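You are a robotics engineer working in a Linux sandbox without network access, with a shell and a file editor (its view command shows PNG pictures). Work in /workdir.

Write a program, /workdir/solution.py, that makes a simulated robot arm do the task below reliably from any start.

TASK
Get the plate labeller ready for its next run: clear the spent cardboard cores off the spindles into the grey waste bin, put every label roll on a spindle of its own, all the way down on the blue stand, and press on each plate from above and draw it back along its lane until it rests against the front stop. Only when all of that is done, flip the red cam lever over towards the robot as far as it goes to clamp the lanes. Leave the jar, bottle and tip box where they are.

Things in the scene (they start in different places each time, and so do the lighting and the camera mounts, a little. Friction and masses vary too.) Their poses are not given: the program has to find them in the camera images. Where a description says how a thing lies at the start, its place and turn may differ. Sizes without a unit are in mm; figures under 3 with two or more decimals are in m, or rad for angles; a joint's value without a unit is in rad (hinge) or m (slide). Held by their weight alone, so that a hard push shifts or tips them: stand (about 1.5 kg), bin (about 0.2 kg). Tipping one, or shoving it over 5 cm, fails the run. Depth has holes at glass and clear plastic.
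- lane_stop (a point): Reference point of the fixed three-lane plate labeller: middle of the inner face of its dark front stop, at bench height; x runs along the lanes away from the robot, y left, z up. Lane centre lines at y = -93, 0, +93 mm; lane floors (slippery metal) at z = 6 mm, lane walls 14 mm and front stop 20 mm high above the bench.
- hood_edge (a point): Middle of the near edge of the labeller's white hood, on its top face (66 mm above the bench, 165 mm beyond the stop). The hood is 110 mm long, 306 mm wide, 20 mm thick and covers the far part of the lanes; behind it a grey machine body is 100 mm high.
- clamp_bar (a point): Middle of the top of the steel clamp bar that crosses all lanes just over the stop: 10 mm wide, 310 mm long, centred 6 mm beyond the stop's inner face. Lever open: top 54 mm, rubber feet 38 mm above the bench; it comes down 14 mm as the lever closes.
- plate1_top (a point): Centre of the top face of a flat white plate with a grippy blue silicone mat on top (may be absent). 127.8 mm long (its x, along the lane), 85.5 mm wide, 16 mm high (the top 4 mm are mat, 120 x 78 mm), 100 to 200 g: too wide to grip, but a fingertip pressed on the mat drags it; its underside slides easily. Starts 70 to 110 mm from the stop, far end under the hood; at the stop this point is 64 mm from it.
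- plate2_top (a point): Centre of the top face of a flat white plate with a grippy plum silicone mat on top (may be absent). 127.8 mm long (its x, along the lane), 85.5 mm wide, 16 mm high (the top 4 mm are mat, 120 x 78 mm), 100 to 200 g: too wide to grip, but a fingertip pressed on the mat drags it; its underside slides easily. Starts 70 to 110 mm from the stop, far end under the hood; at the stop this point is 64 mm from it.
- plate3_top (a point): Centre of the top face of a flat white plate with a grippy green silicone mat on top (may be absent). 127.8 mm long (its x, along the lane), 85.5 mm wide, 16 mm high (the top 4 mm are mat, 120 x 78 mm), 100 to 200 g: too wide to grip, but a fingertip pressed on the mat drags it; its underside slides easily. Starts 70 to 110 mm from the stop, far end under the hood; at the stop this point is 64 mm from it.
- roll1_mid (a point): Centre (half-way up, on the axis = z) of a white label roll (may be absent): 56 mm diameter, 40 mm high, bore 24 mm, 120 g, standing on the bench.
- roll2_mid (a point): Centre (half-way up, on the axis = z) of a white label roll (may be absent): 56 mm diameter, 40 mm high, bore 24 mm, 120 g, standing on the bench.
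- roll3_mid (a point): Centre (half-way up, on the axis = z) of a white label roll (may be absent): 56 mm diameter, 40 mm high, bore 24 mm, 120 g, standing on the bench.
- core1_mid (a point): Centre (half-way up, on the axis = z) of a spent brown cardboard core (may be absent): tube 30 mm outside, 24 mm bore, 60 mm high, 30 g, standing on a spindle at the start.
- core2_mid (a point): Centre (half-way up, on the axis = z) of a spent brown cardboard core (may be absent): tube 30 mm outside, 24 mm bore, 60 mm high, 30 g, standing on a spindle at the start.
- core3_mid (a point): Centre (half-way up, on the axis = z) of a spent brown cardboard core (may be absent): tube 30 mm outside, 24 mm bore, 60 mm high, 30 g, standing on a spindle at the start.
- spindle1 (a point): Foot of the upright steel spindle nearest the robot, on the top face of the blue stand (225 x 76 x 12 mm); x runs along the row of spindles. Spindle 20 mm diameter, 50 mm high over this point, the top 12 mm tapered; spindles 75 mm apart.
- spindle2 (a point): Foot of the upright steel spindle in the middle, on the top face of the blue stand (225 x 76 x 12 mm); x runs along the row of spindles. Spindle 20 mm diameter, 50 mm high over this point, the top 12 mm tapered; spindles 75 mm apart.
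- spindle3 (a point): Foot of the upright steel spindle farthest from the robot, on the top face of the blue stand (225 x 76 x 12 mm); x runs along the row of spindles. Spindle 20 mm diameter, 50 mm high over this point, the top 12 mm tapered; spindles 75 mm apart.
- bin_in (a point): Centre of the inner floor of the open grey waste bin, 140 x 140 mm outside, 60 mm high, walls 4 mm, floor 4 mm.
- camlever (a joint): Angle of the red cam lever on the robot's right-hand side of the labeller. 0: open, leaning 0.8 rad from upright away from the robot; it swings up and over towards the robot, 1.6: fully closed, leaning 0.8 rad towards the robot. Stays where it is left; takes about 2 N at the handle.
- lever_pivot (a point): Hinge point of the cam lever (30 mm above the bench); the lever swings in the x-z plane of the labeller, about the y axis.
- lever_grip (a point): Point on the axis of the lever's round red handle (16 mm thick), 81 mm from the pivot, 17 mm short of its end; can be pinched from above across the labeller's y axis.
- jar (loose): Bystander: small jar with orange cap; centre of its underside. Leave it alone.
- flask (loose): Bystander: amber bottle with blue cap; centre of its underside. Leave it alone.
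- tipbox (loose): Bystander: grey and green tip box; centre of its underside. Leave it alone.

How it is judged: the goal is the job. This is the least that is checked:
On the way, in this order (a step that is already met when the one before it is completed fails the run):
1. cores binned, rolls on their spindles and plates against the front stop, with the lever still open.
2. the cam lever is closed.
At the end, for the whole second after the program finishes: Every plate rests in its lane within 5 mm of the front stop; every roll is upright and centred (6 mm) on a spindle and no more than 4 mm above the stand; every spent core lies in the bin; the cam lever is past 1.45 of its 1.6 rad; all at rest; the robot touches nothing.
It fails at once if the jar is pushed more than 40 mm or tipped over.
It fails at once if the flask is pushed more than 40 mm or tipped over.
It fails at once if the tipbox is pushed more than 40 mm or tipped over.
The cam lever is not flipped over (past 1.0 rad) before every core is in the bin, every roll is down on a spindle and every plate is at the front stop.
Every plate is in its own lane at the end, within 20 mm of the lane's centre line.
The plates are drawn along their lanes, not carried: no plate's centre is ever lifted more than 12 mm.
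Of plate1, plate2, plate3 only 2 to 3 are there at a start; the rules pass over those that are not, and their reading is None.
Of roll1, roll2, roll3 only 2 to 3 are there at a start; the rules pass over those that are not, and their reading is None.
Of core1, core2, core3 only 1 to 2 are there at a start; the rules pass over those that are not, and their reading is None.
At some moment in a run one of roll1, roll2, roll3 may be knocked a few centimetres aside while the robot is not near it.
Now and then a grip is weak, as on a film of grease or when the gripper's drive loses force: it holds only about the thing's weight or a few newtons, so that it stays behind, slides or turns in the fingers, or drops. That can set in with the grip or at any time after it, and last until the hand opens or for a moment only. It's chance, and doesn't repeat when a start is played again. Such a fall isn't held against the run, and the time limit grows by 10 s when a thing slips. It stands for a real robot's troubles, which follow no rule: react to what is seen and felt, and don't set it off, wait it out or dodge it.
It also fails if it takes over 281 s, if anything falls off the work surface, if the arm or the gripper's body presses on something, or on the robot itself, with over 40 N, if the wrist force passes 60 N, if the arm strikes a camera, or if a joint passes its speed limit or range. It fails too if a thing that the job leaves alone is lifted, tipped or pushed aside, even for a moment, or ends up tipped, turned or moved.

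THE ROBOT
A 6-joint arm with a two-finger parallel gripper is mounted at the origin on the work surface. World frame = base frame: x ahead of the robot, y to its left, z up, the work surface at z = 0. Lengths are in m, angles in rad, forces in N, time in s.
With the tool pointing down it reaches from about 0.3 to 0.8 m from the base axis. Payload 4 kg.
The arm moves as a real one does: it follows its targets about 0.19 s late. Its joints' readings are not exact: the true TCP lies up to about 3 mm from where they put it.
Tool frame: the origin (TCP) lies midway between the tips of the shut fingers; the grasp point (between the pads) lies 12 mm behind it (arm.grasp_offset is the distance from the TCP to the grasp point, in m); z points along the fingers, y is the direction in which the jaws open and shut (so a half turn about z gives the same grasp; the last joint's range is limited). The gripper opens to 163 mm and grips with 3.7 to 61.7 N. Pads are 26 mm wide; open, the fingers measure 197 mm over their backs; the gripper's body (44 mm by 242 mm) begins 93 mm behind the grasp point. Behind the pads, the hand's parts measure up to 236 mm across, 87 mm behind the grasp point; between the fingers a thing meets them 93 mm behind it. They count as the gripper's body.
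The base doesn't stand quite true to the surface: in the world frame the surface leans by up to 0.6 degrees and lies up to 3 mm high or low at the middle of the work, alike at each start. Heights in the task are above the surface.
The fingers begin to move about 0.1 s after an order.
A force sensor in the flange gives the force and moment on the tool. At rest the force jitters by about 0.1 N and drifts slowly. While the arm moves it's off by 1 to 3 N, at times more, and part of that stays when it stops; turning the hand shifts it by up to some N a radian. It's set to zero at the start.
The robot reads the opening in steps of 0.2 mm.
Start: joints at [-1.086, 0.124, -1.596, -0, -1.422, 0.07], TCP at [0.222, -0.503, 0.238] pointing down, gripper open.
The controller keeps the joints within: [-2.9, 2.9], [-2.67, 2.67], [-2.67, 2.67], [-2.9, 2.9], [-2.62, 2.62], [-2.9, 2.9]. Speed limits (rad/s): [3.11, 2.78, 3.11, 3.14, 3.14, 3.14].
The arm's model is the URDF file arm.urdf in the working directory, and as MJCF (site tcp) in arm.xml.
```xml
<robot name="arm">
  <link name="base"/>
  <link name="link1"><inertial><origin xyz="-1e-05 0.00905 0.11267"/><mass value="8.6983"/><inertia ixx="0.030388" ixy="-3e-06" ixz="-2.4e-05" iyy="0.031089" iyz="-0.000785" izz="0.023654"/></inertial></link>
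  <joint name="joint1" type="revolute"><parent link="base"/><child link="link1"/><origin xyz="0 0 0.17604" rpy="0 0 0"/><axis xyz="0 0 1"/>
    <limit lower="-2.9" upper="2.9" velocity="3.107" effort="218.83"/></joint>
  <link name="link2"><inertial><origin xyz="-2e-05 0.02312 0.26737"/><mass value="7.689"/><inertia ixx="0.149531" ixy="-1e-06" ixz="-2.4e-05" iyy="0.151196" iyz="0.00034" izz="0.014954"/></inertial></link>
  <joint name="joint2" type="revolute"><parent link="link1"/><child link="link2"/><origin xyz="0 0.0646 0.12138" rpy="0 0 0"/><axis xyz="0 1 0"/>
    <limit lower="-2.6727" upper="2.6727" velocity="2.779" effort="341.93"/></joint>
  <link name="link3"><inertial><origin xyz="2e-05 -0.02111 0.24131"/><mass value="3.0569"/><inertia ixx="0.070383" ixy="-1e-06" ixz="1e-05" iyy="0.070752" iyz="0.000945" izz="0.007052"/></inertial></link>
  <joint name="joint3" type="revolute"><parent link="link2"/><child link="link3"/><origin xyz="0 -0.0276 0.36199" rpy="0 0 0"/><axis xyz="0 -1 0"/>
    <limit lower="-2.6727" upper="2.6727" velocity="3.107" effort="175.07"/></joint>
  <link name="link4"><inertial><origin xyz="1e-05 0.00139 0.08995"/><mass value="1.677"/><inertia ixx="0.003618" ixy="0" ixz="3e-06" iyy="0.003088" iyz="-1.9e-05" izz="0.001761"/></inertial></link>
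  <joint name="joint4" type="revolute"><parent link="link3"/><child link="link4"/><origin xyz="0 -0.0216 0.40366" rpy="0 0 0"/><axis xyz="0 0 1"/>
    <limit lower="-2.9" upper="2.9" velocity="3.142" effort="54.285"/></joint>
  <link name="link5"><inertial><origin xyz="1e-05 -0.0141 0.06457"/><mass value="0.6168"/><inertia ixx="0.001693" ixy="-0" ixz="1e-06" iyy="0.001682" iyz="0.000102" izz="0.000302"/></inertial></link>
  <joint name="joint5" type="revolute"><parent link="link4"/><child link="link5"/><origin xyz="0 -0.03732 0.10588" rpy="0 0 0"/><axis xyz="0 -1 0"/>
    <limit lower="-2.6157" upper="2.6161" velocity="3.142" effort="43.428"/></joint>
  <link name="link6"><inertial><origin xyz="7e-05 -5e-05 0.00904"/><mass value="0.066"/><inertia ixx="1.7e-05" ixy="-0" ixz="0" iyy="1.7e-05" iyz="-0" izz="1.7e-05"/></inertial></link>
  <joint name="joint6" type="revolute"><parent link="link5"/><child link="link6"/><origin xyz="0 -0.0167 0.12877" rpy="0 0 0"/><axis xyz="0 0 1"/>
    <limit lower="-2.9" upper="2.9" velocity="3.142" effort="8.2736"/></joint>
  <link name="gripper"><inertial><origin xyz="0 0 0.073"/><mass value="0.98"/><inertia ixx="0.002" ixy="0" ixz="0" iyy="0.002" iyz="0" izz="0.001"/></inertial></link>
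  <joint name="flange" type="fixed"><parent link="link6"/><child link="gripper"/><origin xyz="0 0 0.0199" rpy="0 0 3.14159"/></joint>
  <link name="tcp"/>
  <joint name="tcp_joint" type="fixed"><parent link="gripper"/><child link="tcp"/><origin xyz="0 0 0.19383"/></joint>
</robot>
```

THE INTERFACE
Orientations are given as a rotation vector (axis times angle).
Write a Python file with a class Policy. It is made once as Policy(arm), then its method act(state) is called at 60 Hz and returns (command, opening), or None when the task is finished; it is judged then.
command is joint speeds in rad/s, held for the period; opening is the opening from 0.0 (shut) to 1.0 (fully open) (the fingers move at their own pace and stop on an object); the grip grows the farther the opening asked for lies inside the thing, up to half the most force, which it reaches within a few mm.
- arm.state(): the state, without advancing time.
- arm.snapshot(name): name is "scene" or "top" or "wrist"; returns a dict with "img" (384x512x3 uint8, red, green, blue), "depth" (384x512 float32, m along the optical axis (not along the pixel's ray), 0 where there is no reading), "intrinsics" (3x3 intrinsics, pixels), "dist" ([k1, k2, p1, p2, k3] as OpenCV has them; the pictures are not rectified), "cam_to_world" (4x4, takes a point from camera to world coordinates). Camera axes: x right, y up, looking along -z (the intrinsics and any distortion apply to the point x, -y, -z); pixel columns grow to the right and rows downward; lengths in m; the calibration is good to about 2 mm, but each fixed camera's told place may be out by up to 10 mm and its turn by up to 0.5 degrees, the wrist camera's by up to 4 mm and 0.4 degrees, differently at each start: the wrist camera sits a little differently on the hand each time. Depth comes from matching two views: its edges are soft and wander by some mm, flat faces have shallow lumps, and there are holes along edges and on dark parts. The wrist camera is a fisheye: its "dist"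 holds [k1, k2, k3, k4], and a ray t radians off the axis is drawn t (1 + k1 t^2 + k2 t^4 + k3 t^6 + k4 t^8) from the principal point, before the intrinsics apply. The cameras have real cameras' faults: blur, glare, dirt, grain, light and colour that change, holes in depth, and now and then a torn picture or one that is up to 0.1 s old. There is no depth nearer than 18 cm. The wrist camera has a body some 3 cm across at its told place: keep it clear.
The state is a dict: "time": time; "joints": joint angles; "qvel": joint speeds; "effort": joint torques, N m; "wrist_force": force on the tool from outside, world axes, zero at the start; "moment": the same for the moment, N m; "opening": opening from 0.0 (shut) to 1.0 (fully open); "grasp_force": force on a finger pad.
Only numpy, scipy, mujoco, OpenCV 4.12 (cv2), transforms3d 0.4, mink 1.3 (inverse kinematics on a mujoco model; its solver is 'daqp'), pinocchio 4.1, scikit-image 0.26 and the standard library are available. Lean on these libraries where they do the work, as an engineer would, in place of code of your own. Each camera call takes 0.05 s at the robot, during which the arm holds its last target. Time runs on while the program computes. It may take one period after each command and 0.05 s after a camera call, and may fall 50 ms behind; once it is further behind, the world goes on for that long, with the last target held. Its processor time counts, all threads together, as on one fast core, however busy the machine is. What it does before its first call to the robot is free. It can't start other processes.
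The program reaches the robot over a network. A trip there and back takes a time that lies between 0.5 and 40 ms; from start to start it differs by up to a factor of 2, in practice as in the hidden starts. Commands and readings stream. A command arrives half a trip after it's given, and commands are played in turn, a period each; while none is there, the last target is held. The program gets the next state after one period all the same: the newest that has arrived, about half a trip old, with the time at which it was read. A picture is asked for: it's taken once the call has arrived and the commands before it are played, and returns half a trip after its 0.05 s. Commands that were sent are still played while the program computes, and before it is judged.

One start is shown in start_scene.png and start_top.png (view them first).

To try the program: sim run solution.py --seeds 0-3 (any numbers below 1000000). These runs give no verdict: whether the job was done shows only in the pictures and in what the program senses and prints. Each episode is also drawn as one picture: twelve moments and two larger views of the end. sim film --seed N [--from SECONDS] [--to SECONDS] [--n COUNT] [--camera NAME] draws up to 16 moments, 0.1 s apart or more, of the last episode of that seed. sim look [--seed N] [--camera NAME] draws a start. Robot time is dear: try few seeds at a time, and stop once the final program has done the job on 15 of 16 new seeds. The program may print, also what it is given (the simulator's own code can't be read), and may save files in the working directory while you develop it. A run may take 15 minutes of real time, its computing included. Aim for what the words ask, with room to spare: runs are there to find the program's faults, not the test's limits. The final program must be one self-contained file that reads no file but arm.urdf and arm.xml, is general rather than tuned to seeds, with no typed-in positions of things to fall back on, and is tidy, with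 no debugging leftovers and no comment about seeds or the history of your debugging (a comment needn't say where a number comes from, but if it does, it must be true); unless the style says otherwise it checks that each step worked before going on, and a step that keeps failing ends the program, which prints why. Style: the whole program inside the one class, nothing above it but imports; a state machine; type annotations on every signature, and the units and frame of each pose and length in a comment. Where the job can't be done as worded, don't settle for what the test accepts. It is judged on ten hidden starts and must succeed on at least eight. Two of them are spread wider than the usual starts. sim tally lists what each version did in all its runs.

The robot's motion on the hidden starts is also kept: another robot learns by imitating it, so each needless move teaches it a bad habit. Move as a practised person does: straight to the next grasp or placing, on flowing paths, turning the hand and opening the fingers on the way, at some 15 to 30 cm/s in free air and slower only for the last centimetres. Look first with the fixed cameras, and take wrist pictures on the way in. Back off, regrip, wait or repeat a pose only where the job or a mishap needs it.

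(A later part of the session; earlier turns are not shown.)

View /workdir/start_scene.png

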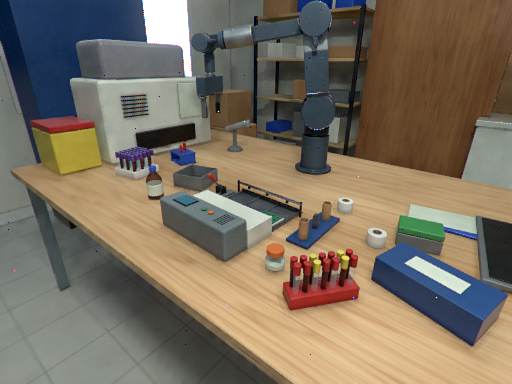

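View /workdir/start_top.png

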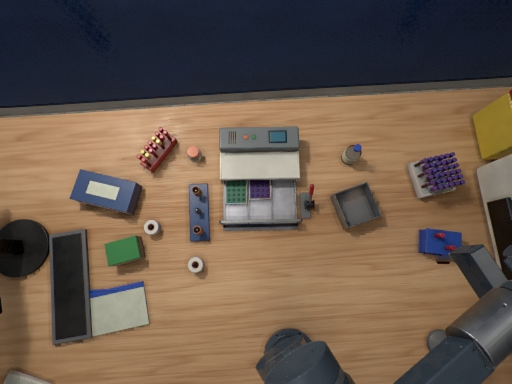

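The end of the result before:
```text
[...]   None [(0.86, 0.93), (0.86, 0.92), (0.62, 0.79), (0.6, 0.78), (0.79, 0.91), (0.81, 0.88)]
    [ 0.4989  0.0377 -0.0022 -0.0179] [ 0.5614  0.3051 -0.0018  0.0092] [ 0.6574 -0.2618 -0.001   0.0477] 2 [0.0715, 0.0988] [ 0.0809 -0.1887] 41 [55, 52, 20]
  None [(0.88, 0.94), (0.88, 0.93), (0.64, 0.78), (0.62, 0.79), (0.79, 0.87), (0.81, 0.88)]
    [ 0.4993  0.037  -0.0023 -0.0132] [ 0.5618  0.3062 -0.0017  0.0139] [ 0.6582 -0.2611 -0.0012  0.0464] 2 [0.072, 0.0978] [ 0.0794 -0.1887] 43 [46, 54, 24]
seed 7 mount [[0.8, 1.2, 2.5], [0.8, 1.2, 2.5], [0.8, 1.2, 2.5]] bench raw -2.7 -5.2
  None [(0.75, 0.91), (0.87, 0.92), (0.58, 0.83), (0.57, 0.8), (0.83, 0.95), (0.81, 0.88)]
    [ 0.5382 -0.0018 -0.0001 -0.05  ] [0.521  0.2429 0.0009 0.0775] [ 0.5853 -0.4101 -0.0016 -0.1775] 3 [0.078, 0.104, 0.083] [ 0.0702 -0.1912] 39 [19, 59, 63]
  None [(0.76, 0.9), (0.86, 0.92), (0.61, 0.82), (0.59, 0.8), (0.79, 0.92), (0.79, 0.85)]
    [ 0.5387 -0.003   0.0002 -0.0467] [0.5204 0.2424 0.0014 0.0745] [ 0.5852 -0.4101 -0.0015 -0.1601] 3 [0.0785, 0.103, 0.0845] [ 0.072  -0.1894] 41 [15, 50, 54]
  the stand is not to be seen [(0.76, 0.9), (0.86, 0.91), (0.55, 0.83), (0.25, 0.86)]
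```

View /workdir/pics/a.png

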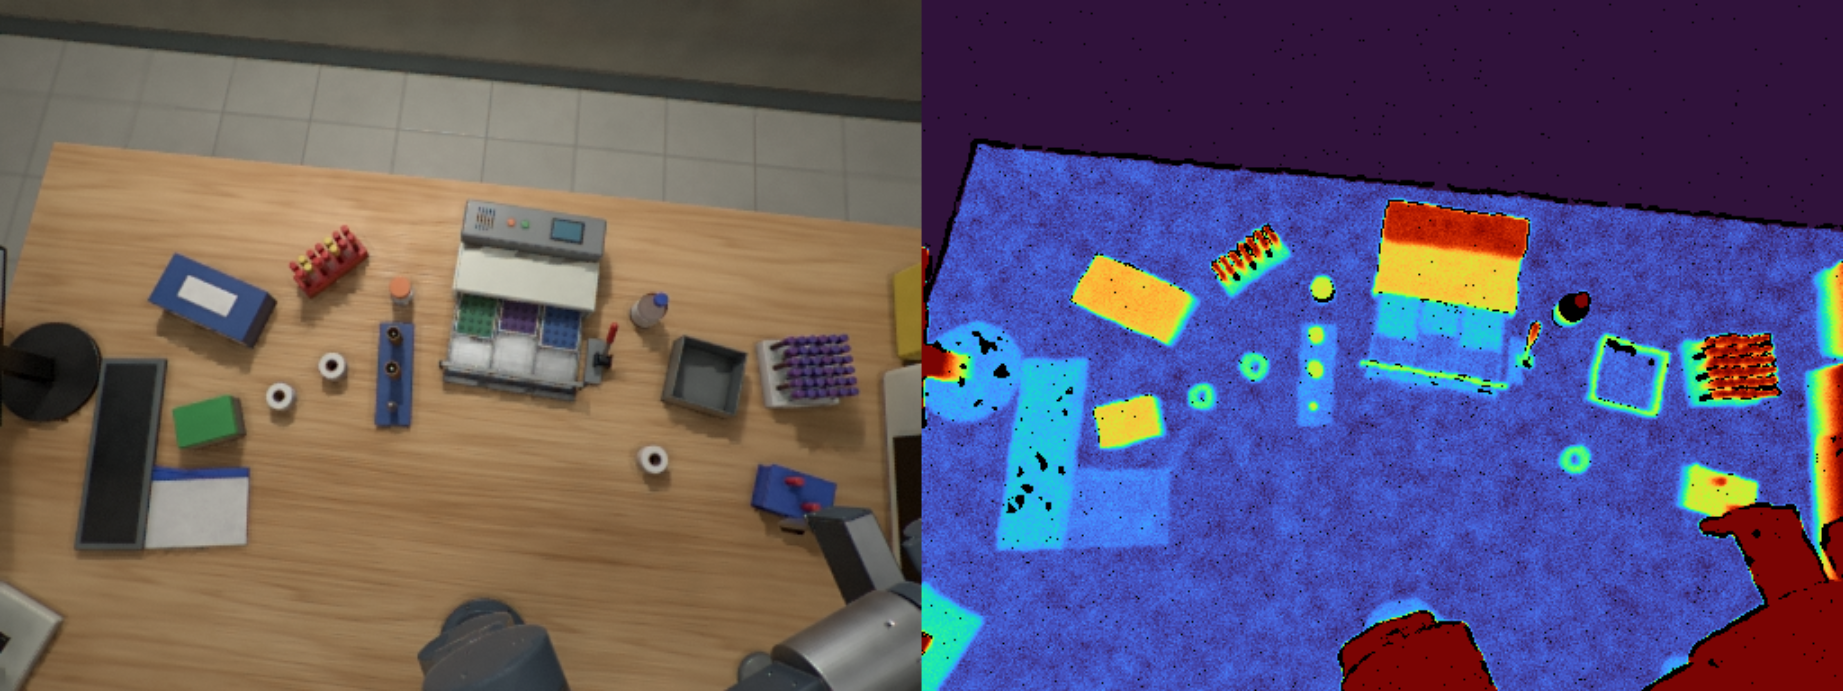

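```bash
cd /workdir; python - <<'E'
s=open('solution.py').read()
s=s.replace('''            self.templates[layer, cell] = (np.clip(-outside / cell, -1, 1) * (outside < band)).astype(np.float32)
''','''            template = np.clip(-outside / cell, -1, 1) * (outside < band)
            face, surround = template.clip(0), -template.clip(None, 0)
            self.templates[layer, cell] = (face / face.sum() - surround / surround.sum()).astype(np.float32) / 2
''')
s=s.replace('''"""+1 on the layer's face and -1 in a band around it, centred on the middle of its copies."""''','''"""Weights that sum to 1/2 on the layer's face and to -1/2 in a band around it, on cells of this size (m)."""''')
s=s.replace('''            weight = np.abs(template).sum() * len(layers)
''','').replace("cv2.TM_CCORR) / weight","cv2.TM_CCORR) / len(layers)")
a=s.index("        peaks = [self._peak(layer)"); b=s.index("        return np.array([x, y, shot.bench")
s=s[:a]+'''        row, column = (self._peak(fit[best[0]]) - span[::-1]) * cell
        x, y = place[:2] + self._axes(place[3] + turns[best[0]]) @ (column, row)
        turn = np.interp(self._peak(fit.max(axis=(1, 2)))[0], range(len(turns)), turns)
'''+s[b:]
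s=s.replace("tip = np.array([0.0, side * gap / 2])","tip = np.array([0.0, side * (gap / 2 + self.PAD_ROUNDING)])")
s=s.replace("    FIRM, LIGHT =","    PAD_ROUNDING = 0.0008  # by which blur sets those corners back in a picture\n    FIRM, LIGHT =")
open('solution.py','w').write(s)
E
cat > dev/a.py <<'E'
from off import *
om=Policy._match
def m(self,shot,layers,place,base,reach,turns,cell):
    r=om(self,shot,layers,place,base,reach,turns,cell)
    self.dbg.append((round(r[1],2),round(r[2],2)))
    return r
Policy._match=m
ow=Policy._is_white
def w(self,c): c=np.median(c,0); self.dbg.append('w%.2f'%(c.min()/c.max())); return True
Policy._is_white=w
for i in range(8):
    d=load(f'data/s{i}.pkl')
    for s in d['top'][:3]:
        p=Policy(Arm()); p.dbg=[]; t=time.process_time(); sh=shoot(p,s,'top',d['state']); t1=time.process_time(); r=p._read_scene(sh); t2=time.process_time()
        print(i,r,p.dbg)
        if r: continue
        print('   ',p.labeller.place,p.stand.place,p.bin.place,len(p.loose),[round(v,4) for k,v in p.plates.items()])
d=load('data/p1.pkl'); p=Policy(Arm()); p.dbg=[]; S=d['shots']; p._read_scene(shoot(p,S[0],'top',S[0]['before']))
for i,s in enumerate(S):
    if s['cam']!='wrist': continue
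    n=len(p.mount_fixes); p.held=None; t=time.process_time(); sh=shoot(p,s,'wrist',s['before']); t=time.process_time()-t
    print(i,s['tag'],'ms',round(t*1e3),(p.mount_fixes[-1]*1e3).round(1) if len(p.mount_fixes)>n else '')
    for th,turns,cell in [(p.stand,0.04,.0015),(p.labeller,.03,.0025),(p.bin,.08,.0025),(p.loose[-1],0,.0015)]:
        t=time.process_time(); pl,f,k=om(p,sh,p.SHAPES[th.shape],th.place,0,0.035,np.linspace(-turns,turns,5) if turns else np.zeros(1),cell); t=time.process_time()-t
        if k>0.25 and f>0.5*k: print('     ',th.shape.ljust(9),(pl*1e3).round(1),round(f,2),round(k,2),round(t*1e3),'ms')
E
python dev/a.py
```

```text
0 None [(0.87, 0.94), (0.81, 0.9), (0.78, 0.87), (0.76, 0.85), (0.84, 0.94), (0.85, 0.9), (0.84, 0.89), 'w0.90', (0.82, 0.89), 'w0.91']
    [ 0.5046 -0.0425  0.0001 -0.0843] [ 0.4965  0.2172  0.0021 -0.0092] [ 0.5247 -0.3401 -0.0022 -0.1237] 2 [0.106, 0.1025]
0 None [(0.9, 0.93), (0.83, 0.89), (0.8, 0.87), (0.79, 0.87), (0.81, 0.94), (0.83, 0.89), (0.81, 0.88), 'w0.90', (0.89, 0.91), 'w0.92']
    [ 0.5048 -0.0423  0.0002 -0.0856] [ 0.4956  0.2173  0.0021 -0.0104] [ 0.5248 -0.3402 -0.002  -0.1236] 2 [0.1065, 0.102]
0 None [(0.9, 0.9), (0.84, 0.9), (0.78, 0.85), (0.77, 0.85), (0.79, 0.93), (0.81, 0.89), (0.81, 0.89), 'w0.90', (0.84, 0.9), 'w0.91']
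    [ 0.5055 -0.0396  0.     -0.0898] [ 0.4965  0.2169  0.002  -0.015 ] [ 0.5255 -0.3398 -0.0023 -0.1298] 2 [0.1038, 0.1018]
1 None [(0.87, 0.9), (0.84, 0.89), (0.7, 0.83), (0.69, 0.83), (0.67, 0.96), (0.64, 0.85), (0.87, 0.9), 'w0.96', (0.84, 0.88), 'w0.96', (0.86, 0.89), 'w0.95']
    [ 0.491  -0.0673 -0.0106  0.0811] [ 0.5383  0.2206 -0.0064 -0.0415] [ 0.5206 -0.3951 -0.0151  0.2667] 3 [0.082, 0.093]
1 None [(0.88, 0.89), (0.82, 0.89), (0.7, 0.83), (0.69, 0.84), (0.67, 0.96), (0.64, 0.85), (0.88, 0.9), 'w0.96', (0.81, 0.89), 'w0.96', (0.78, 0.87), 'w0.96']
    [ 0.4918 -0.0703 -0.0106  0.083 ] [ 0.5372  0.2206 -0.0065 -0.02  ] [ 0.5205 -0.3948 -0.0149  0.2689] 3 [0.0828, 0.0935]
1 None [(0.9, 0.91), (0.86, 0.9), (0.73, 0.84), (0.72, 0.84), (0.7, 0.96), (0.65, 0.84), (0.87, 0.9), 'w0.95', (0.82, 0.89), 'w0.96', (0.86, 0.89), 'w0.96']
    [ 0.4915 -0.067  -0.0104  0.0809] [ 0.5388  0.2209 -0.0063 -0.027 ] [ 0.5217 -0.3945 -0.0146  0.2685] 3 [0.082, 0.093]
2 None [(0.78, 0.93), (0.79, 0.85), (0.78, 0.85), (0.8, 0.86), (0.78, 0.88), (0.79, 0.88), (0.88, 0.9), 'w0.89', (0.81, 0.87), 'w0.92', (0.78, 0.88), 'w0.92']
    [ 0.4679 -0.105   0.0023 -0.072 ] [ 0.5028  0.1354  0.0044 -0.0674] [ 0.5159 -0.4223  0.0004 -0.0463] 3 [0.0913, 0.0808, 0.0935]
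2 None [(0.84, 0.93), (0.8, 0.87), (0.79, 0.86), (0.82, 0.87), (0.72, 0.86), (0.74, 0.85), (0.87, 0.9), 'w0.90', (0.83, 0.9), 'w0.92', (0.72, 0.88), 'w0.92']
    [ 0.4683 -0.1058  0.0024 -0.0765] [ 0.5035  0.1356  0.0047 -0.0599] [ 0.5168 -0.4218  0.0004 -0.0463] 3 [0.0905, 0.0835, 0.097]
2 fewer rolls, plates or cores are to be seen than there must be [(0.85, 0.93), (0.84, 0.88), (0.78, 0.85), (0.78, 0.82), (0.75, 0.93), (0.77, 0.87), (0.87, 0.9), 'w0.90', (0.86, 0.9), 'w0.91', (0.82, 0.89), 'w0.92']
3 None [(0.8, 0.89), (0.79, 0.89), (0.7, 0.85), (0.69, 0.83), (0.81, 0.94), (0.79, 0.87), (0.84, 0.88), 'w0.95', (0.87, 0.89), 'w0.91', (0.87, 0.9), 'w0.91']
    [ 0.5173 -0.0465  0.005   0.0109] [ 0.5755  0.1838  0.0055 -0.0467] [ 0.5977 -0.3455  0.0051  0.0754] 3 [0.09, 0.1025, 0.0748]
3 None [(0.81, 0.89), (0.86, 0.9), (0.71, 0.86), (0.7, 0.84), (0.8, 0.91), (0.79, 0.88), (0.88, 0.91), 'w0.94', (0.87, 0.89), 'w0.91', (0.86, 0.89), 'w0.92']
    [ 0.5177 -0.0451  0.0048  0.0112] [ 0.5754  0.1837  0.0052 -0.0473] [ 0.5976 -0.3453  0.0049  0.0876] 3 [0.0893, 0.0985, 0.0748]
3 None [(0.83, 0.91), (0.8, 0.89), (0.7, 0.84), (0.68, 0.83), (0.8, 0.93), (0.8, 0.89), (0.85, 0.9), 'w0.95', (0.81, 0.88), 'w0.91', (0.86, 0.89), 'w0.91']
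    [ 0.5168 -0.047   0.005   0.014 ] [ 0.5749  0.1824  0.0054 -0.0243] [ 0.5977 -0.3448  0.0051  0.0844] 3 [0.0903, 0.0995, 0.0758]
4 None [(0.87, 0.94), (0.82, 0.89), (0.71, 0.85), (0.69, 0.84), (0.58, 0.97), (0.64, 0.84), (0.87, 0.9), 'w0.93', (0.86, 0.9), 'w0.94']
    [ 0.4893 -0.1293 -0.011  -0.0805] [ 0.5673  0.2595 -0.0082  0.0071] [ 0.4902 -0.4375 -0.0131  0.2537] 2 [0.0865, 0.1075, 0.095]
4 None [(0.84, 0.94), (0.81, 0.9), (0.69, 0.84), (0.68, 0.83), (0.6, 0.97), (0.64, 0.84), (0.81, 0.86), 'w0.93', (0.86, 0.89), 'w0.93']
    [ 0.4885 -0.1297 -0.0112 -0.0823] [ 0.5673  0.259  -0.0084  0.0171] [ 0.49   -0.4381 -0.0133  0.2453] 2 [0.0865, 0.1095, 0.0975]
4 None [(0.82, 0.92), (0.8, 0.88), (0.69, 0.85), (0.66, 0.84), (0.6, 0.97), (0.63, 0.83), (0.8, 0.88), 'w0.93', (0.8, 0.88), 'w0.93']
    [ 0.4883 -0.1292 -0.011  -0.0823] [ 0.5668  0.2582 -0.0082  0.0082] [ 0.4896 -0.4382 -0.0131  0.2419] 2 [0.087, 0.11, 0.098]
5 None [(0.68, 0.87), (0.81, 0.9), (0.83, 0.9), (0.81, 0.87), (0.82, 0.94), (0.81, 0.89), (0.87, 0.9), 'w0.90', (0.79, 0.88), 'w0.94', (0.84, 0.89), 'w0.94']
    [ 0.5282  0.0603 -0.004  -0.0464] [ 0.5459  0.2923 -0.0022 -0.0812] [ 0.5279 -0.3709 -0.007  -0.1102] 3 [0.0903, 0.0705, 0.0713]
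5 None [(0.69, 0.87), (0.79, 0.89), (0.82, 0.9), (0.8, 0.87), (0.78, 0.93), (0.79, 0.89), (0.86, 0.9), 'w0.90', (0.78, 0.88), 'w0.94', (0.78, 0.88), 'w0.94']
    [ 0.5273  0.0606 -0.0039 -0.047 ] [ 0.5455  0.2917 -0.0022 -0.0827] [ 0.5281 -0.3713 -0.007  -0.1125] 3 [0.091, 0.0725, 0.0735]
5 None [(0.68, 0.85), (0.84, 0.89), (0.79, 0.9), (0.78, 0.86), (0.77, 0.94), (0.82, 0.9), (0.85, 0.91), 'w0.90', (0.8, 0.88), 'w0.95', (0.78, 0.89), 'w0.94']
    [ 0.5278  0.0628 -0.0038 -0.0496] [ 0.546   0.2912 -0.0021 -0.0919] [ 0.5285 -0.3709 -0.0069 -0.1032] 3 [0.091, 0.07, 0.0725]
6 None [(0.8, 0.91), (0.82, 0.9), (0.7, 0.82), (0.68, 0.82), (0.81, 0.87), (0.85, 0.9), (0.83, 0.89), 'w0.95', (0.85, 0.9), 'w0.95']
    [ 0.4995  0.0404 -0.002  -0.0177] [ 0.5612  0.3054 -0.0015  0.0111] [ 0.6576 -0.2617 -0.0008  0.0364] 2 [0.0713, 0.097]
6 None [(0.81, 0.92), (0.79, 0.89), (0.72, 0.84), (0.69, 0.83), (0.74, 0.88), (0.8, 0.86), (0.83, 0.9), 'w0.94', (0.85, 0.9), 'w0.95']
    [ 0.4988  0.0355 -0.0022 -0.0186] [ 0.5616  0.3057 -0.0018  0.006 ] [ 0.6572 -0.2617 -0.001   0.0464] 2 [0.0715, 0.099]
6 None [(0.83, 0.92), (0.81, 0.89), (0.72, 0.82), (0.7, 0.81), (0.73, 0.83), (0.82, 0.88), (0.87, 0.9), 'w0.95', (0.86, 0.9), 'w0.94']
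    [ 0.4993  0.0351 -0.0023 -0.0132] [ 0.5616  0.3063 -0.0017  0.0162] [ 0.658  -0.261  -0.0012  0.0453] 2 [0.072, 0.098]
7 None [(0.68, 0.89), (0.8, 0.89), (0.68, 0.84), (0.67, 0.82), (0.83, 0.96), (0.84, 0.9), (0.86, 0.9), 'w0.91', (0.87, 0.9), 'w0.92', (0.82, 0.88), 'w0.94']
    [ 0.5383 -0.0024 -0.0001 -0.0486] [0.5239 0.2439 0.001  0.0846] [ 0.5854 -0.4101 -0.0016 -0.1769] 3 [0.0783, 0.104, 0.083]
7 None [(0.67, 0.86), (0.79, 0.88), (0.7, 0.82), (0.69, 0.83), (0.79, 0.93), (0.82, 0.87), (0.86, 0.91), 'w0.92', (0.85, 0.89), 'w0.92', (0.75, 0.87), 'w0.94']
    [ 0.5387 -0.0017  0.0002 -0.0467] [0.5219 0.243  0.0014 0.0821] [ 0.5852 -0.4102 -0.0015 -0.1567] 3 [0.0785, 0.1025, 0.085]
7 None [(0.67, 0.87), (0.8, 0.88), (0.67, 0.85), (0.64, 0.83), (0.76, 0.96), (0.8, 0.86), (0.89, 0.91), 'w0.92', (0.86, 0.9), 'w0.92', (0.82, 0.88), 'w0.93']
    [ 0.5385 -0.0012 -0.0001 -0.054 ] [0.5242 0.2435 0.0009 0.093 ] [ 0.5859 -0.41   -0.0014 -0.1703] 3 [0.08, 0.1013, 0.0855]
1 start ms 74 [2.7 2.8 0.7]
      bin       [ 523.1 -416.4   -3.8  244. ] 0.57 0.87 39 ms
2 travel ms 29 [2.6 2.9 1.6]
      labeller  [499.9 -85.8  -1.8  68.9] 0.49 0.55 55 ms
      bin       [ 525.9 -414.    -4.   245.5] 0.73 0.85 36 ms
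3 travel ms 27 [2.5 3.1 1.3]
      stand     [552.  199.2  -0.2 -49.4] 0.43 0.45 61 ms
      labeller  [498.5 -81.8  -2.2  69.7] 0.83 0.86 55 ms
      bin       [ 526.3 -411.    -4.   236.2] 0.7 0.84 37 ms
4 travel ms 29 [2.6 2.8 0.8]
      stand     [549.7 203.1  -0.1 -51.6] 0.7 0.7 61 ms
      labeller  [497.6 -82.2  -2.1  74.2] 0.88 0.91 56 ms
      roll      [519.3 363.9   0.7   0. ] 0.85 0.88 14 ms
5 travel ms 31 [2.5 2.4 1.8]
      stand     [548.4 205.   -0.3 -49.2] 0.83 0.84 63 ms
      labeller  [496.3 -76.4  -2.2  72.3] 0.62 0.64 57 ms
      roll      [519.7 366.    0.5   0. ] 0.78 0.8 14 ms
6 stand200 ms 29 [2.7 3.  0.6]
      stand     [547.9 205.8  -0.  -51.7] 0.82 0.83 61 ms
      labeller  [494.3 -43.6  -1.7  51.1] 0.34 0.4 58 ms
      roll      [519.1 366.9   0.8   0. ] 0.75 0.76 14 ms
7 stand200 ms 29 [2.7 3.  0.7]
      stand     [548.1 205.6   0.2 -48.6] 0.82 0.83 63 ms
      labeller  [494.4 -44.1  -1.5  51.1] 0.34 0.4 59 ms
      roll      [519.1 366.3   1.1   0. ] 0.73 0.76 15 ms
8 stand200 ms 28 [2.8 2.8 0.5]
      stand     [548.2 205.7   0.3 -51.4] 0.82 0.83 63 ms
      labeller  [494.4 -43.9  -1.7  51.1] 0.34 0.4 57 ms
      roll      [519.  366.9   1.2   0. ] 0.74 0.76 15 ms
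9 standdown ms 29 [0.8 3.7 5.6]
      stand     [547.9 205.8   0.  -48.7] 0.82 0.82 62 ms
      labeller  [496.2 -76.   -2.2  68. ] 0.36 0.36 56 ms
      roll      [519.9 366.9   1.    0. ] 0.58 0.6 14 ms
10 standdown ms 8 
      stand     [548.8 206.3   0.2 -59.3] 0.71 0.71 61 ms
      labeller  [496.3 -75.6  -1.9  65.8] 0.36 0.37 56 ms
      roll      [519.6 366.8   1.1   0. ] 0.71 0.72 14 ms
11 standdown ms 6 
      stand     [548.8 206.3   0.3 -60.3] 0.7 0.7 60 ms
      labeller  [494.1 -72.   -1.7  51.1] 0.25 0.27 59 ms
      roll      [520.1 367.5   1.2   0. ] 0.68 0.7 12 ms
12 stand100 ms 6 
      stand     [549.2 206.3   0.4 -61.9] 0.68 0.68 53 ms
      roll      [520.  366.9   1.3   0. ] 0.67 0.68 12 ms
13 stand100 ms 6 
      stand     [549.2 206.3   0.3 -62. ] 0.69 0.68 53 ms
      roll      [520.1 366.8   1.3   0. ] 0.66 0.68 13 ms
14 stand100 ms 6 
      stand     [549.2 206.3   0.3 -61.7] 0.68 0.68 53 ms
      roll      [520.3 366.9   1.3   0. ] 0.66 0.68 12 ms
16 stand100_90 ms 6 
      stand     [547.2 207.2   0.3 -49. ] 0.61 0.61 51 ms
      roll      [516.4 366.6   0.7   0. ] 0.88 0.89 12 ms
17 stand100_90 ms 6 
      stand     [547.2 207.3   0.4 -48.8] 0.61 0.61 65 ms
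      roll      [516.3 366.6   0.7   0. ] 0.89 0.9 19 ms
18 stand100_90 ms 8 
      stand     [547.3 207.3   0.4 -50. ] 0.61 0.61 75 ms
      roll      [516.3 366.8   0.7   0. ] 0.9 0.9 16 ms
19 roll100 ms 8 
      stand     [548.8 207.2   0.2 -42.2] 0.62 0.62 75 ms
      roll      [518.  367.8   1.2   0. ] 0.89 0.91 18 ms
20 roll100 ms 8 
      stand     [548.8 207.1   0.2 -41.1] 0.62 0.63 74 ms
      roll      [518.2 367.6   1.2   0. ] 0.89 0.9 17 ms
21 roll100 ms 8 
      stand     [548.8 207.2   0.4 -41.5] 0.62 0.63 73 ms
      roll      [517.9 367.7   1.2   0. ] 0.89 0.9 16 ms
22 rollopen ms 8 
      stand     [503.3 209.9   0.3  -1.5] 0.28 0.29 74 ms
      roll      [519.1 372.4   1.4   0. ] 0.37 0.38 16 ms
23 rollgrip ms 7 
      stand     [502.  210.7   0.2 -20.5] 0.3 0.31 72 ms
24 held ms 8 
      stand     [548.5 207.2   0.3 -43.8] 0.67 0.68 72 ms
25 held ms 8 
      stand     [548.3 207.2   0.2 -42.9] 0.67 0.67 73 ms
26 plate140 ms 8 
      stand     [551.6 204.4   0.3 -51. ] 0.63 0.64 74 ms
      labeller  [498.  -76.2  -1.7  75.1] 0.42 0.43 68 ms
      roll      [520.7 369.5   1.3   0. ] 0.81 0.85 17 ms
27 plate140 ms 7 
      stand     [551.5 204.7   0.3 -53. ] 0.63 0.64 73 ms
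      labeller  [498.  -76.2  -1.5  74.4] 0.42 0.43 68 ms
      roll      [520.8 369.2   1.1   0. ] 0.81 0.86 16 ms
28 plate140 ms 8 
      stand     [551.4 204.7   0.5 -54.1] 0.63 0.64 72 ms
      labeller  [497.8 -72.9  -1.2  73. ] 0.42 0.44 66 ms
      roll      [520.7 369.6   1.3   0. ] 0.82 0.87 12 ms
29 plate80 ms 5 
      stand     [551.2 204.4   0.6 -58.3] 0.53 0.53 48 ms
      roll      [522.5 368.    1.4   0. ] 0.64 0.72 10 ms
30 plate80 ms 4 
      stand     [551.1 204.4   0.7 -60.3] 0.53 0.52 45 ms
      roll      [522.9 368.3   1.6   0. ] 0.64 0.7 11 ms
31 plate80 ms 5 
      stand     [551.3 204.5   0.4 -61. ] 0.53 0.52 45 ms
      roll      [522.5 368.5   1.4   0. ] 0.65 0.72 12 ms
32 press ms 6 
      stand     [552.4 204.7   0.7 -55.3] 0.35 0.35 48 ms
33 dragged ms 4 
      stand     [551.1 204.3   0.6 -58.9] 0.41 0.42 47 ms
34 lever170 ms 5 
      stand     [551.2 201.6   0.5 -36.7] 0.68 0.7 59 ms
      labeller  [499.4 -81.4  -1.4  70.3] 0.65 0.65 53 ms
      bin       [ 530.4 -408.4   -3.4  186.7] 0.25 0.29 36 ms
35 lever170 ms 6 
      stand     [551.1 202.4   0.4 -37.9] 0.7 0.72 60 ms
      labeller  [499.5 -81.7  -1.5  72.1] 0.64 0.64 55 ms
      bin       [ 530.5 -408.7   -3.5  186.7] 0.25 0.29 37 ms
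36 lever170 ms 6 
      stand     [550.7 202.5  -0.4 -35. ] 0.68 0.71 56 ms
      labeller  [500.  -84.7  -1.8  74.8] 0.64 0.65 49 ms
      bin       [ 530.6 -408.1   -3.3  186.7] 0.25 0.29 37 ms
38 bin150 ms 6 
      stand     [550.1 190.2   0.9 -81.5] 0.22 0.26 61 ms
      labeller  [499.9 -86.6  -0.9  72.6] 0.71 0.72 54 ms
      bin       [ 528.4 -410.9   -3.   240.9] 0.49 0.58 37 ms
```

```bash
cd /workdir; cat > dev/a.py <<'E'
from off import *
import cProfile,pstats
d=load('data/s2.pkl'); p=Policy(Arm()); sh=shoot(p,d['top'][2],'top',d['state']); print(p._read_scene(sh),p.spindles,p.plates,[int(np.count_nonzero((np.hypot(*(r:=p._around(sh,p._at(p.stand,x),.03,.03))[:,:2].T)<0.025)&(r[:,2]>0.035))) for x in p.SPINDLES])
cv2.imwrite('pics/a.png',cv2.resize(np.hstack([sh.raw['img'][100:280,170:400,::-1],hcol(sh.height)[100:280,170:400]]),None,fx=4,fy=4,interpolation=0))
d=load('data/p1.pkl'); p=Policy(Arm()); S=d['shots']; p._read_scene(shoot(p,S[0],'top',S[0]['before']))
shoot(p,S[6],'wrist',S[6]['before'])
def f():
    for i in range(5):
        sh=shoot(p,S[6],'wrist',S[6]['before']); p._see_stand(sh)
cProfile.run('f()','/tmp/pr'); pstats.Stats('/tmp/pr').sort_stats('tottime').print_stats(12)
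E
python dev/a.py
```

View /workdir/pics/a.png

```text
fewer rolls, plates or cores are to be seen than there must be [None, None, None] {0.093: 0.08900000000000008, 0.0: 0.08200000000000007, -0.093: 0.09325000000000008} [30, 20, 21]
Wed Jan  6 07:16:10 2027    /tmp/pr

         8401 function calls in 0.360 seconds

   Ordered by: internal time
   List reduced from 212 to 12 due to restriction <12>

   ncalls  tottime  percall  cumtime  percall filename:lineno(function)
       40    0.254    0.006    0.254    0.006 {matchTemplate}
       35    0.021    0.001    0.021    0.001 {initUndistortRectifyMap}
       15    0.011    0.001    0.022    0.001 /workdir/solution.py:896(_around)
       15    0.009    0.001    0.009    0.001 {inRange}
        5    0.008    0.002    0.106    0.021 /workdir/solution.py:674(_shoot)
        5    0.008    0.002    0.227    0.045 /workdir/solution.py:798(_scores)
       35    0.006    0.000    0.006    0.000 {remap}
        5    0.005    0.001    0.083    0.017 /workdir/solution.py:742(_calibrate_mount)
       10    0.004    0.000    0.004    0.000 {transform}
        5    0.003    0.001    0.009    0.002 /workdir/solution.py:706(_fit_bench)
      105    0.002    0.000    0.002    0.000 {method 'reduce' of 'numpy.ufunc' objects}
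```

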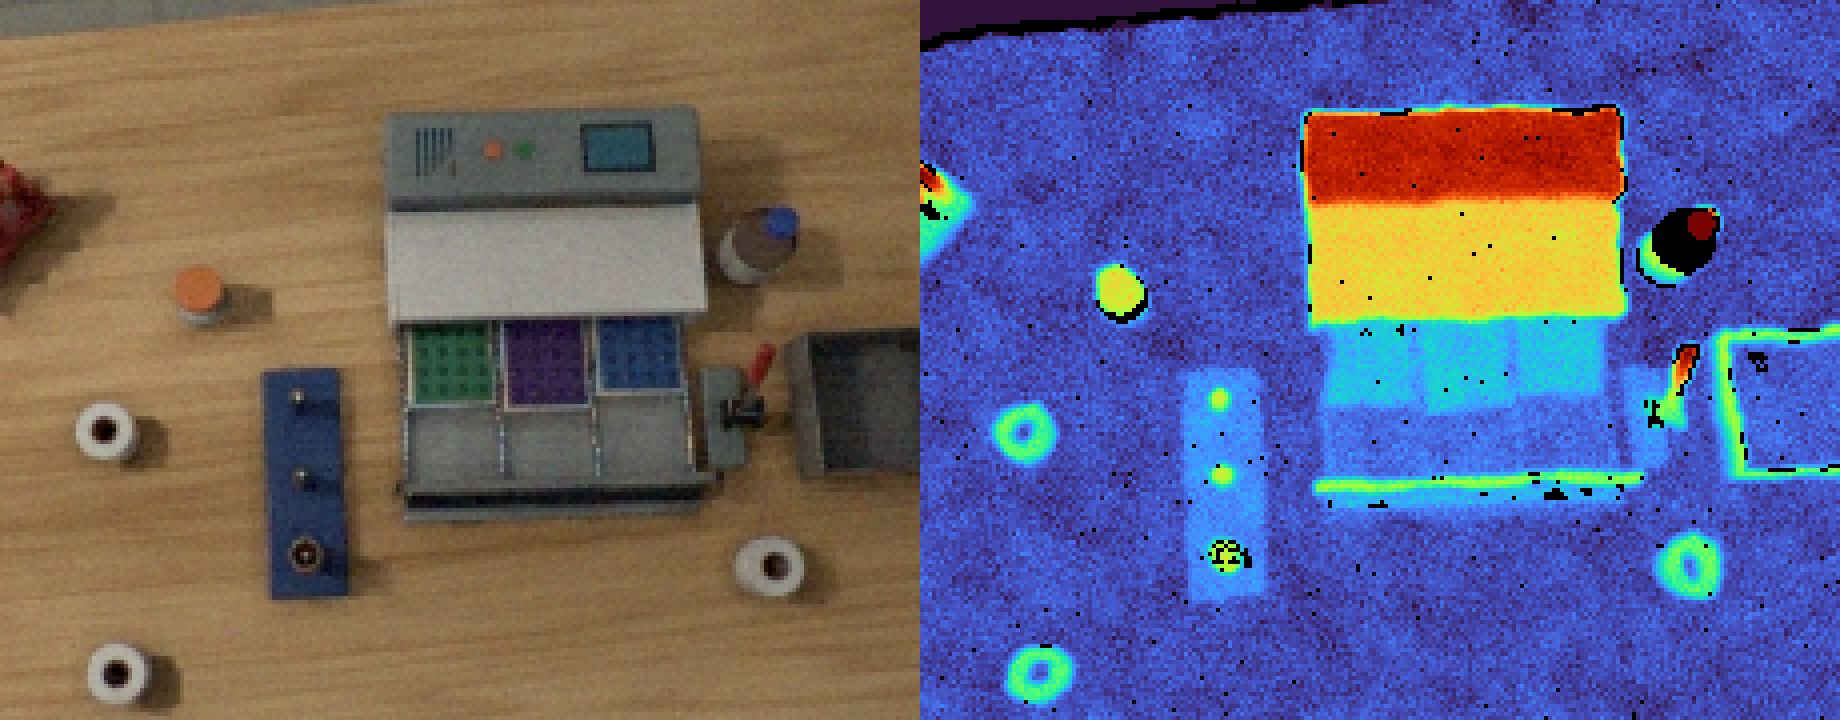

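```bash
cd /workdir; python - <<'E'
s=open('solution.py').read()
def rep(a,b,n=1):
    global s
    assert s.count(a)>=1,a
    s=s.replace(a,b)
rep("from scipy.optimize import least_squares\n","from scipy.optimize import least_squares\nfrom scipy.signal import correlate\n")
rep('''                fit[i] += cv2.matchTemplate(patch, template, cv2.TM_CCORR) / len(layers)
                if i == len(yaws) // 2:
                    shown += cv2.matchTemplate(np.abs(patch), np.abs(template), cv2.TM_CCORR) / len(layers)
        return fit, shown''','''                fit[i] += correlate(patch, template, "valid", "fft")
                shown[i] += correlate(np.abs(patch), np.abs(template), "valid", "fft")
        return fit / len(layers), shown / len(layers)''')
rep("contrast = cv2.matchTemplate(patch, template, cv2.TM_CCORR)",'contrast = correlate(patch, template, "valid", "fft")')
rep('''        best = np.unravel_index(np.argmax(fit), fit.shape)
        row, column = (self._peak(fit[best[0]]) - span[::-1]) * cell''','''        merit = fit - (0.8 * shown if shot.camera == "wrist" else 0.0)  # what the hand hides must not pull the match
        best = np.unravel_index(np.argmax(merit), merit.shape)
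        row, column = (self._peak(merit[best[0]]) - span[::-1]) * cell''')
rep("self._peak(fit.max(axis=(1, 2)))","self._peak(merit.max(axis=(1, 2)))")
rep('''    def _shoot(self, camera: str) -> Shot:
        """Takes a picture and measures each pixel's height above the bench."""
        raw = self.arm.snapshot(camera)
''','''    def _shoot(self, camera: str, frames: int = 1) -> Shot:
        """Takes a picture and measures each pixel's height above the bench; more frames fill holes and tears."""
        raws = [self.arm.snapshot(camera) for _ in range(frames)]
        depths = np.sort([one["depth"] for one in raws], axis=0) if frames > 1 else raws[0]["depth"][None]
        middle = (frames + np.count_nonzero(depths == 0, axis=0, keepdims=True) - 1) // 2
        raw = dict(raws[-1], depth=np.take_along_axis(depths, np.minimum(middle + 0, frames - 1), 0)[0])
''')
rep('''        depths = np.sort([one["depth"] for one in raws], axis=0) if frames > 1 else raws[0]["depth"][None]
        middle = (frames + np.count_nonzero(depths == 0, axis=0, keepdims=True) - 1) // 2
        raw = dict(raws[-1], depth=np.take_along_axis(depths, np.minimum(middle + 0, frames - 1), 0)[0])
''','''        raw = dict(raws[0])
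        if frames > 1:
            raw["depth"] = np.ma.median(np.ma.masked_equal([one["depth"] for one in raws], 0), axis=0).filled(0)
''')
rep('self._read_scene(self._shoot("top"))','self._read_scene(self._shoot("top", 3))')
rep('''return "core" if np.count_nonzero((radius < 0.025) & (height > 0.035)) > 42 else None''','''return "core" if np.mean(height[radius < 0.021] > 0.032) > 0.45 else None''')
rep('''        before = self.labeller.place.copy()
        self._see(shot, self.labeller, 0.025)
        self.lever.place[:2] += self.labeller.place[:2] - before[:2]
''','''        self._see(shot, self.labeller, 0.02)
''')
open('solution.py','w').write(s)
E
wc -l solution.py
sed -i 's/    def snapshot(self,n): return self.s/    def snapshot(self,n): return self.s.pop() if isinstance(self.s,list) else self.s/; s/return p._shoot(cam)/return p._shoot(cam,len(s) if isinstance(s,list) else 1)/' dev/off.py
cat > dev/a.py <<'E'
from off import *
for i in range(8):
    d=load(f'data/s{i}.pkl')
    p=Policy(Arm()); t=time.process_time(); sh=shoot(p,d['top'],'top',d['state']); t1=time.process_time(); r=p._read_scene(sh); t2=time.process_time()
    print(i,r,round(t1-t,2),round(t2-t1,2),[round(float(np.mean((r:=p._around(sh,p._at(p.stand,x),.03,.03))[np.hypot(*r[:,:2].T)<0.021,2]>0.032)),2) for x in p.SPINDLES],p.labeller.place,p.stand.place,p.bin.place,len(p.loose),[round(v,4) for k,v in p.plates.items()])
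d=load('data/p1.pkl'); p=Policy(Arm()); p.dbg=[]; S=d['shots']; p._read_scene(shoot(p,S[0],'top',S[0]['before']))
for th in (p.stand,p.labeller,p.bin,p.lever,*p.loose): th.place[:2]+=[0.008,-0.014]
for i,s in enumerate(S):
    if s['cam']!='wrist' or i in (7,8,13,14,17,18,20,21,25,28,31,36): continue
    n=len(p.mount_fixes); p.held=None; t=time.process_time(); sh=shoot(p,s,'wrist',s['before']); t=time.process_time()-t
    print(i,s['tag'],'ms',round(t*1e3),[p._spindle_content(sh,x) for x in p.SPINDLES],[(g:=p._plate_gap(sh,l)) and round(g,4) for l in p.LANES])
    for th,turns,cell in [(p.stand,0.04,.0015),(p.labeller,.03,.0025),(p.bin,.08,.0025),(p.loose[-1],0,.0015)]:
        t=time.process_time(); pl,f,k=p._match(sh,p.SHAPES[th.shape],th.place,0,0.025,np.linspace(-turns,turns,5) if turns else np.zeros(1),cell); t=time.process_time()-t
        if k>0.25 and f>0.5*k: print('     ',th.shape.ljust(9),(pl*1e3).round(1),round(f,2),round(k,2),round(t*1e3),'ms')
    p.lever.spread[:]=1; p.lean=0.8; b=p.lever.place.copy()
    if p._see_lever(sh):
        print('      lever',p.lever.place); p.lean=None; p._see_lever(sh); print('      lean',p.lean)
    p.lever.place=b
E
python dev/a.py
```

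```text
1031 solution.py
0 None 0.14 0.54 [0.2, 0.6, 0.27] [ 0.5048 -0.0421 -0.     -0.0877] [ 0.4962  0.217   0.002  -0.0108] [ 0.525  -0.3401 -0.0023 -0.1248] 2 [0.105, 0.1025]
1 None 0.09 0.48 [0.59, 0.3, 0.6] [ 0.4913 -0.0672 -0.0107  0.0802] [ 0.5384  0.2207 -0.0066 -0.0314] [ 0.5212 -0.3949 -0.0152  0.2632] 3 [0.082, 0.093]
2 None 0.09 0.48 [0.56, 0.24, 0.28] [ 0.4682 -0.105   0.0023 -0.0727] [ 0.5037  0.1357  0.0045 -0.0659] [ 0.5166 -0.4225  0.0003 -0.0494] 3 [0.0875, 0.081, 0.0933]
3 None 0.11 0.48 [0.66, 0.62, 0.3] [ 0.5175 -0.0461  0.0048  0.0119] [ 0.5762  0.1842  0.0053 -0.0502] [ 0.5976 -0.3452  0.0049  0.0797] 3 [0.0895, 0.099, 0.075]
4 None 0.12 0.55 [0.53, 0.29, 0.55] [ 0.4889 -0.1295 -0.0112 -0.0817] [ 0.5674  0.259  -0.0084  0.0105] [ 0.49   -0.4378 -0.0133  0.2474] 2 [0.0865, 0.109, 0.0973]
5 None 0.14 0.52 [0.54, 0.26, 0.25] [ 0.5277  0.0602 -0.004  -0.0475] [ 0.5459  0.2921 -0.0023 -0.0833] [ 0.5281 -0.371  -0.0071 -0.1098] 3 [0.0908, 0.071, 0.0725]
6 None 0.13 0.51 [0.5, 0.56, 0.26] [ 0.4993  0.0393 -0.0023 -0.0171] [ 0.561   0.3059 -0.0018  0.0115] [ 0.6578 -0.2615 -0.0012  0.0388] 2 [0.0713, 0.0978]
7 None 0.2 0.56 [0.21, 0.59, 0.62] [ 0.5384 -0.0019 -0.     -0.0518] [0.5238 0.2437 0.0011 0.0882] [ 0.5854 -0.41   -0.0015 -0.1669] 3 [0.0785, 0.103, 0.0855]
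1 start ms 42 ['hidden', 'hidden', 'hidden'] [None, None, None]
      bin       [ 524.6 -416.    -3.8  246.7] 0.57 0.86 10 ms
      lever [ 0.5794 -0.2699 -0.0024  0.0811]
      lean 0.8038973836879405
2 travel ms 11 ['hidden', 'hidden', 'hidden'] [None, 0.096, None]
      labeller  [500.  -84.9  -1.7  70.2] 0.49 0.56 20 ms
      bin       [ 526.2 -414.    -4.   240.2] 0.72 0.85 10 ms
      lever [ 0.5786 -0.2701 -0.0026  0.0811]
      lean 0.7993437565243796
3 travel ms 11 ['hidden', 'hidden', 'core'] [0.085, 0.092, None]
      stand     [549.4 200.1  -0.1 -49.9] 0.42 0.43 19 ms
      labeller  [498.7 -82.2  -2.2  71.8] 0.84 0.87 19 ms
      bin       [ 526.5 -411.    -4.   241.3] 0.7 0.85 9 ms
      lever [ 0.5761 -0.27   -0.0028  0.0811]
      lean 0.8010926629042264
4 travel ms 11 ['core', None, 'core'] [0.0825, 0.091, None]
      stand     [549.1 203.3  -0.1 -51.4] 0.7 0.7 19 ms
      labeller  [497.8 -80.3  -2.1  72.2] 0.85 0.87 19 ms
      roll      [519.2 363.9   0.7   0. ] 0.85 0.88 3 ms
5 travel ms 11 ['core', None, 'core'] [0.0815, 0.0895, None]
      stand     [548.4 204.9  -0.4 -49.5] 0.83 0.84 19 ms
      labeller  [496.6 -79.5  -2.5  66.1] 0.62 0.63 18 ms
      roll      [519.1 366.1   0.6   0. ] 0.77 0.79 2 ms
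6 stand200 ms 11 ['core', None, 'core'] [0.081, 0.0885, None]
      stand     [548.1 205.8  -0.  -52.5] 0.82 0.83 18 ms
      labeller  [496.4 -78.1  -2.   63.3] 0.33 0.34 18 ms
      roll      [518.9 367.    0.8   0. ] 0.76 0.77 3 ms
9 standdown ms 12 ['core', None, 'core'] [0.081, 0.0883, None]
      stand     [548.  205.8  -0.4 -49.8] 0.82 0.82 20 ms
      labeller  [496.1 -78.3  -2.6  66.8] 0.36 0.36 24 ms
      roll      [518.9 366.8   0.5   0. ] 0.57 0.59 3 ms
10 standdown ms 12 ['core', None, 'core'] [0.0808, 0.089, None]
      stand     [548.4 206.1  -0.  -54. ] 0.71 0.71 19 ms
      labeller  [496.4 -77.4  -2.   66.7] 0.36 0.37 19 ms
      roll      [518.9 366.5   0.8   0. ] 0.7 0.71 3 ms
11 standdown ms 12 ['core', None, 'core'] [0.0815, None, None]
      stand     [548.4 206.1   0.3 -55.2] 0.7 0.7 19 ms
      labeller  [496.1 -77.1  -1.7  64.6] 0.25 0.26 20 ms
      roll      [519.4 367.    1.2   0. ] 0.66 0.68 3 ms
12 stand100 ms 4 ['core', None, 'core'] [0.081, None, None]
      stand     [548.4 206.1   0.3 -56.7] 0.68 0.69 20 ms
      roll      [519.2 366.3   1.3   0. ] 0.66 0.67 3 ms
16 stand100_90 ms 4 [None, None, None] [None, None, None]
      stand     [546.8 206.8   0.3 -52.6] 0.61 0.61 20 ms
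      roll      [516.4 366.6   0.7   0. ] 0.88 0.89 3 ms
19 roll100 ms 5 ['core', None, 'core'] [None, None, None]
      stand     [547.2 207.2   0.2 -48.3] 0.62 0.62 19 ms
      roll      [518.  367.9   1.2   0. ] 0.89 0.91 3 ms
22 rollopen ms 4 [None, None, 'hidden'] [None, None, None]
      stand     [531.3 208.9   0.4 -42.2] 0.27 0.28 18 ms
      roll      [519.4 371.6   1.4   0. ] 0.37 0.37 3 ms
23 rollgrip ms 4 [None, None, 'hidden'] [None, None, None]
      stand     [529.1 209.1   0.3 -46.7] 0.29 0.3 18 ms
24 held ms 4 ['core', None, 'core'] [None, None, None]
      stand     [547.7 207.2   0.3 -49.4] 0.67 0.67 18 ms
26 plate140 ms 4 ['hidden', None, 'core'] [None, 0.0878, None]
      stand     [549.9 204.5   0.3 -45.6] 0.62 0.63 19 ms
      labeller  [498.3 -80.7  -1.8  73.7] 0.41 0.42 18 ms
      roll      [520.7 369.7   1.3   0. ] 0.81 0.85 3 ms
27 plate140 ms 4 ['hidden', None, 'core'] [None, 0.0885, None]
      stand     [549.9 204.4   0.2 -47. ] 0.63 0.63 19 ms
      labeller  [498.  -77.5  -1.7  73.3] 0.42 0.42 19 ms
      roll      [520.8 369.3   1.1   0. ] 0.82 0.86 3 ms
29 plate80 ms 4 ['hidden', None, 'core'] [None, 0.0888, None]
      stand     [549.6 204.6   0.6 -57.7] 0.53 0.53 18 ms
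      roll      [521.5 369.1   1.4   0. ] 0.64 0.71 2 ms
30 plate80 ms 4 ['hidden', None, 'core'] [None, 0.0885, None]
      stand     [549.6 204.6   0.7 -58.5] 0.52 0.53 19 ms
      roll      [521.9 369.2   1.5   0. ] 0.63 0.68 3 ms
32 press ms 4 ['hidden', 'hidden', None] [None, None, None]
      stand     [550.9 204.9   0.7 -53. ] 0.34 0.35 20 ms
33 dragged ms 4 ['hidden', None, 'hidden'] [None, 0.0878, None]
      stand     [549.5 204.6   0.6 -54.4] 0.41 0.42 20 ms
34 lever170 ms 4 ['core', 'hidden', 'hidden'] [0.0498, 0.09, None]
      stand     [551.3 202.3   0.3 -42.8] 0.67 0.7 21 ms
      labeller  [499.3 -80.3  -1.5  69.2] 0.65 0.66 20 ms
      bin       [ 529.1 -408.6   -3.4  222.4] 0.24 0.28 10 ms
      lever [ 0.5764 -0.2679 -0.0025  0.0811]
      lean 0.7968556572973671
35 lever170 ms 4 ['core', 'hidden', 'core'] [0.05, 0.0898, None]
      stand     [551.2 203.1   0.1 -48.5] 0.7 0.71 21 ms
      labeller  [499.3 -80.6  -1.6  71. ] 0.64 0.64 20 ms
      bin       [ 529.3 -408.6   -3.5  215. ] 0.24 0.29 10 ms
      lever [ 0.576  -0.2682 -0.0025  0.0811]
      lean 0.7960611895304232
38 bin150 ms 4 ['hidden', 'hidden', 'hidden'] [0.0508, 0.0923, None]
      labeller  [499.8 -87.6  -1.1  75.3] 0.71 0.73 20 ms
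      bin       [ 528.2 -410.7   -3.1  244.6] 0.49 0.57 9 ms
      lever [ 0.5773 -0.2679 -0.0022  0.0811]
      lean 0.7990965773713934
```

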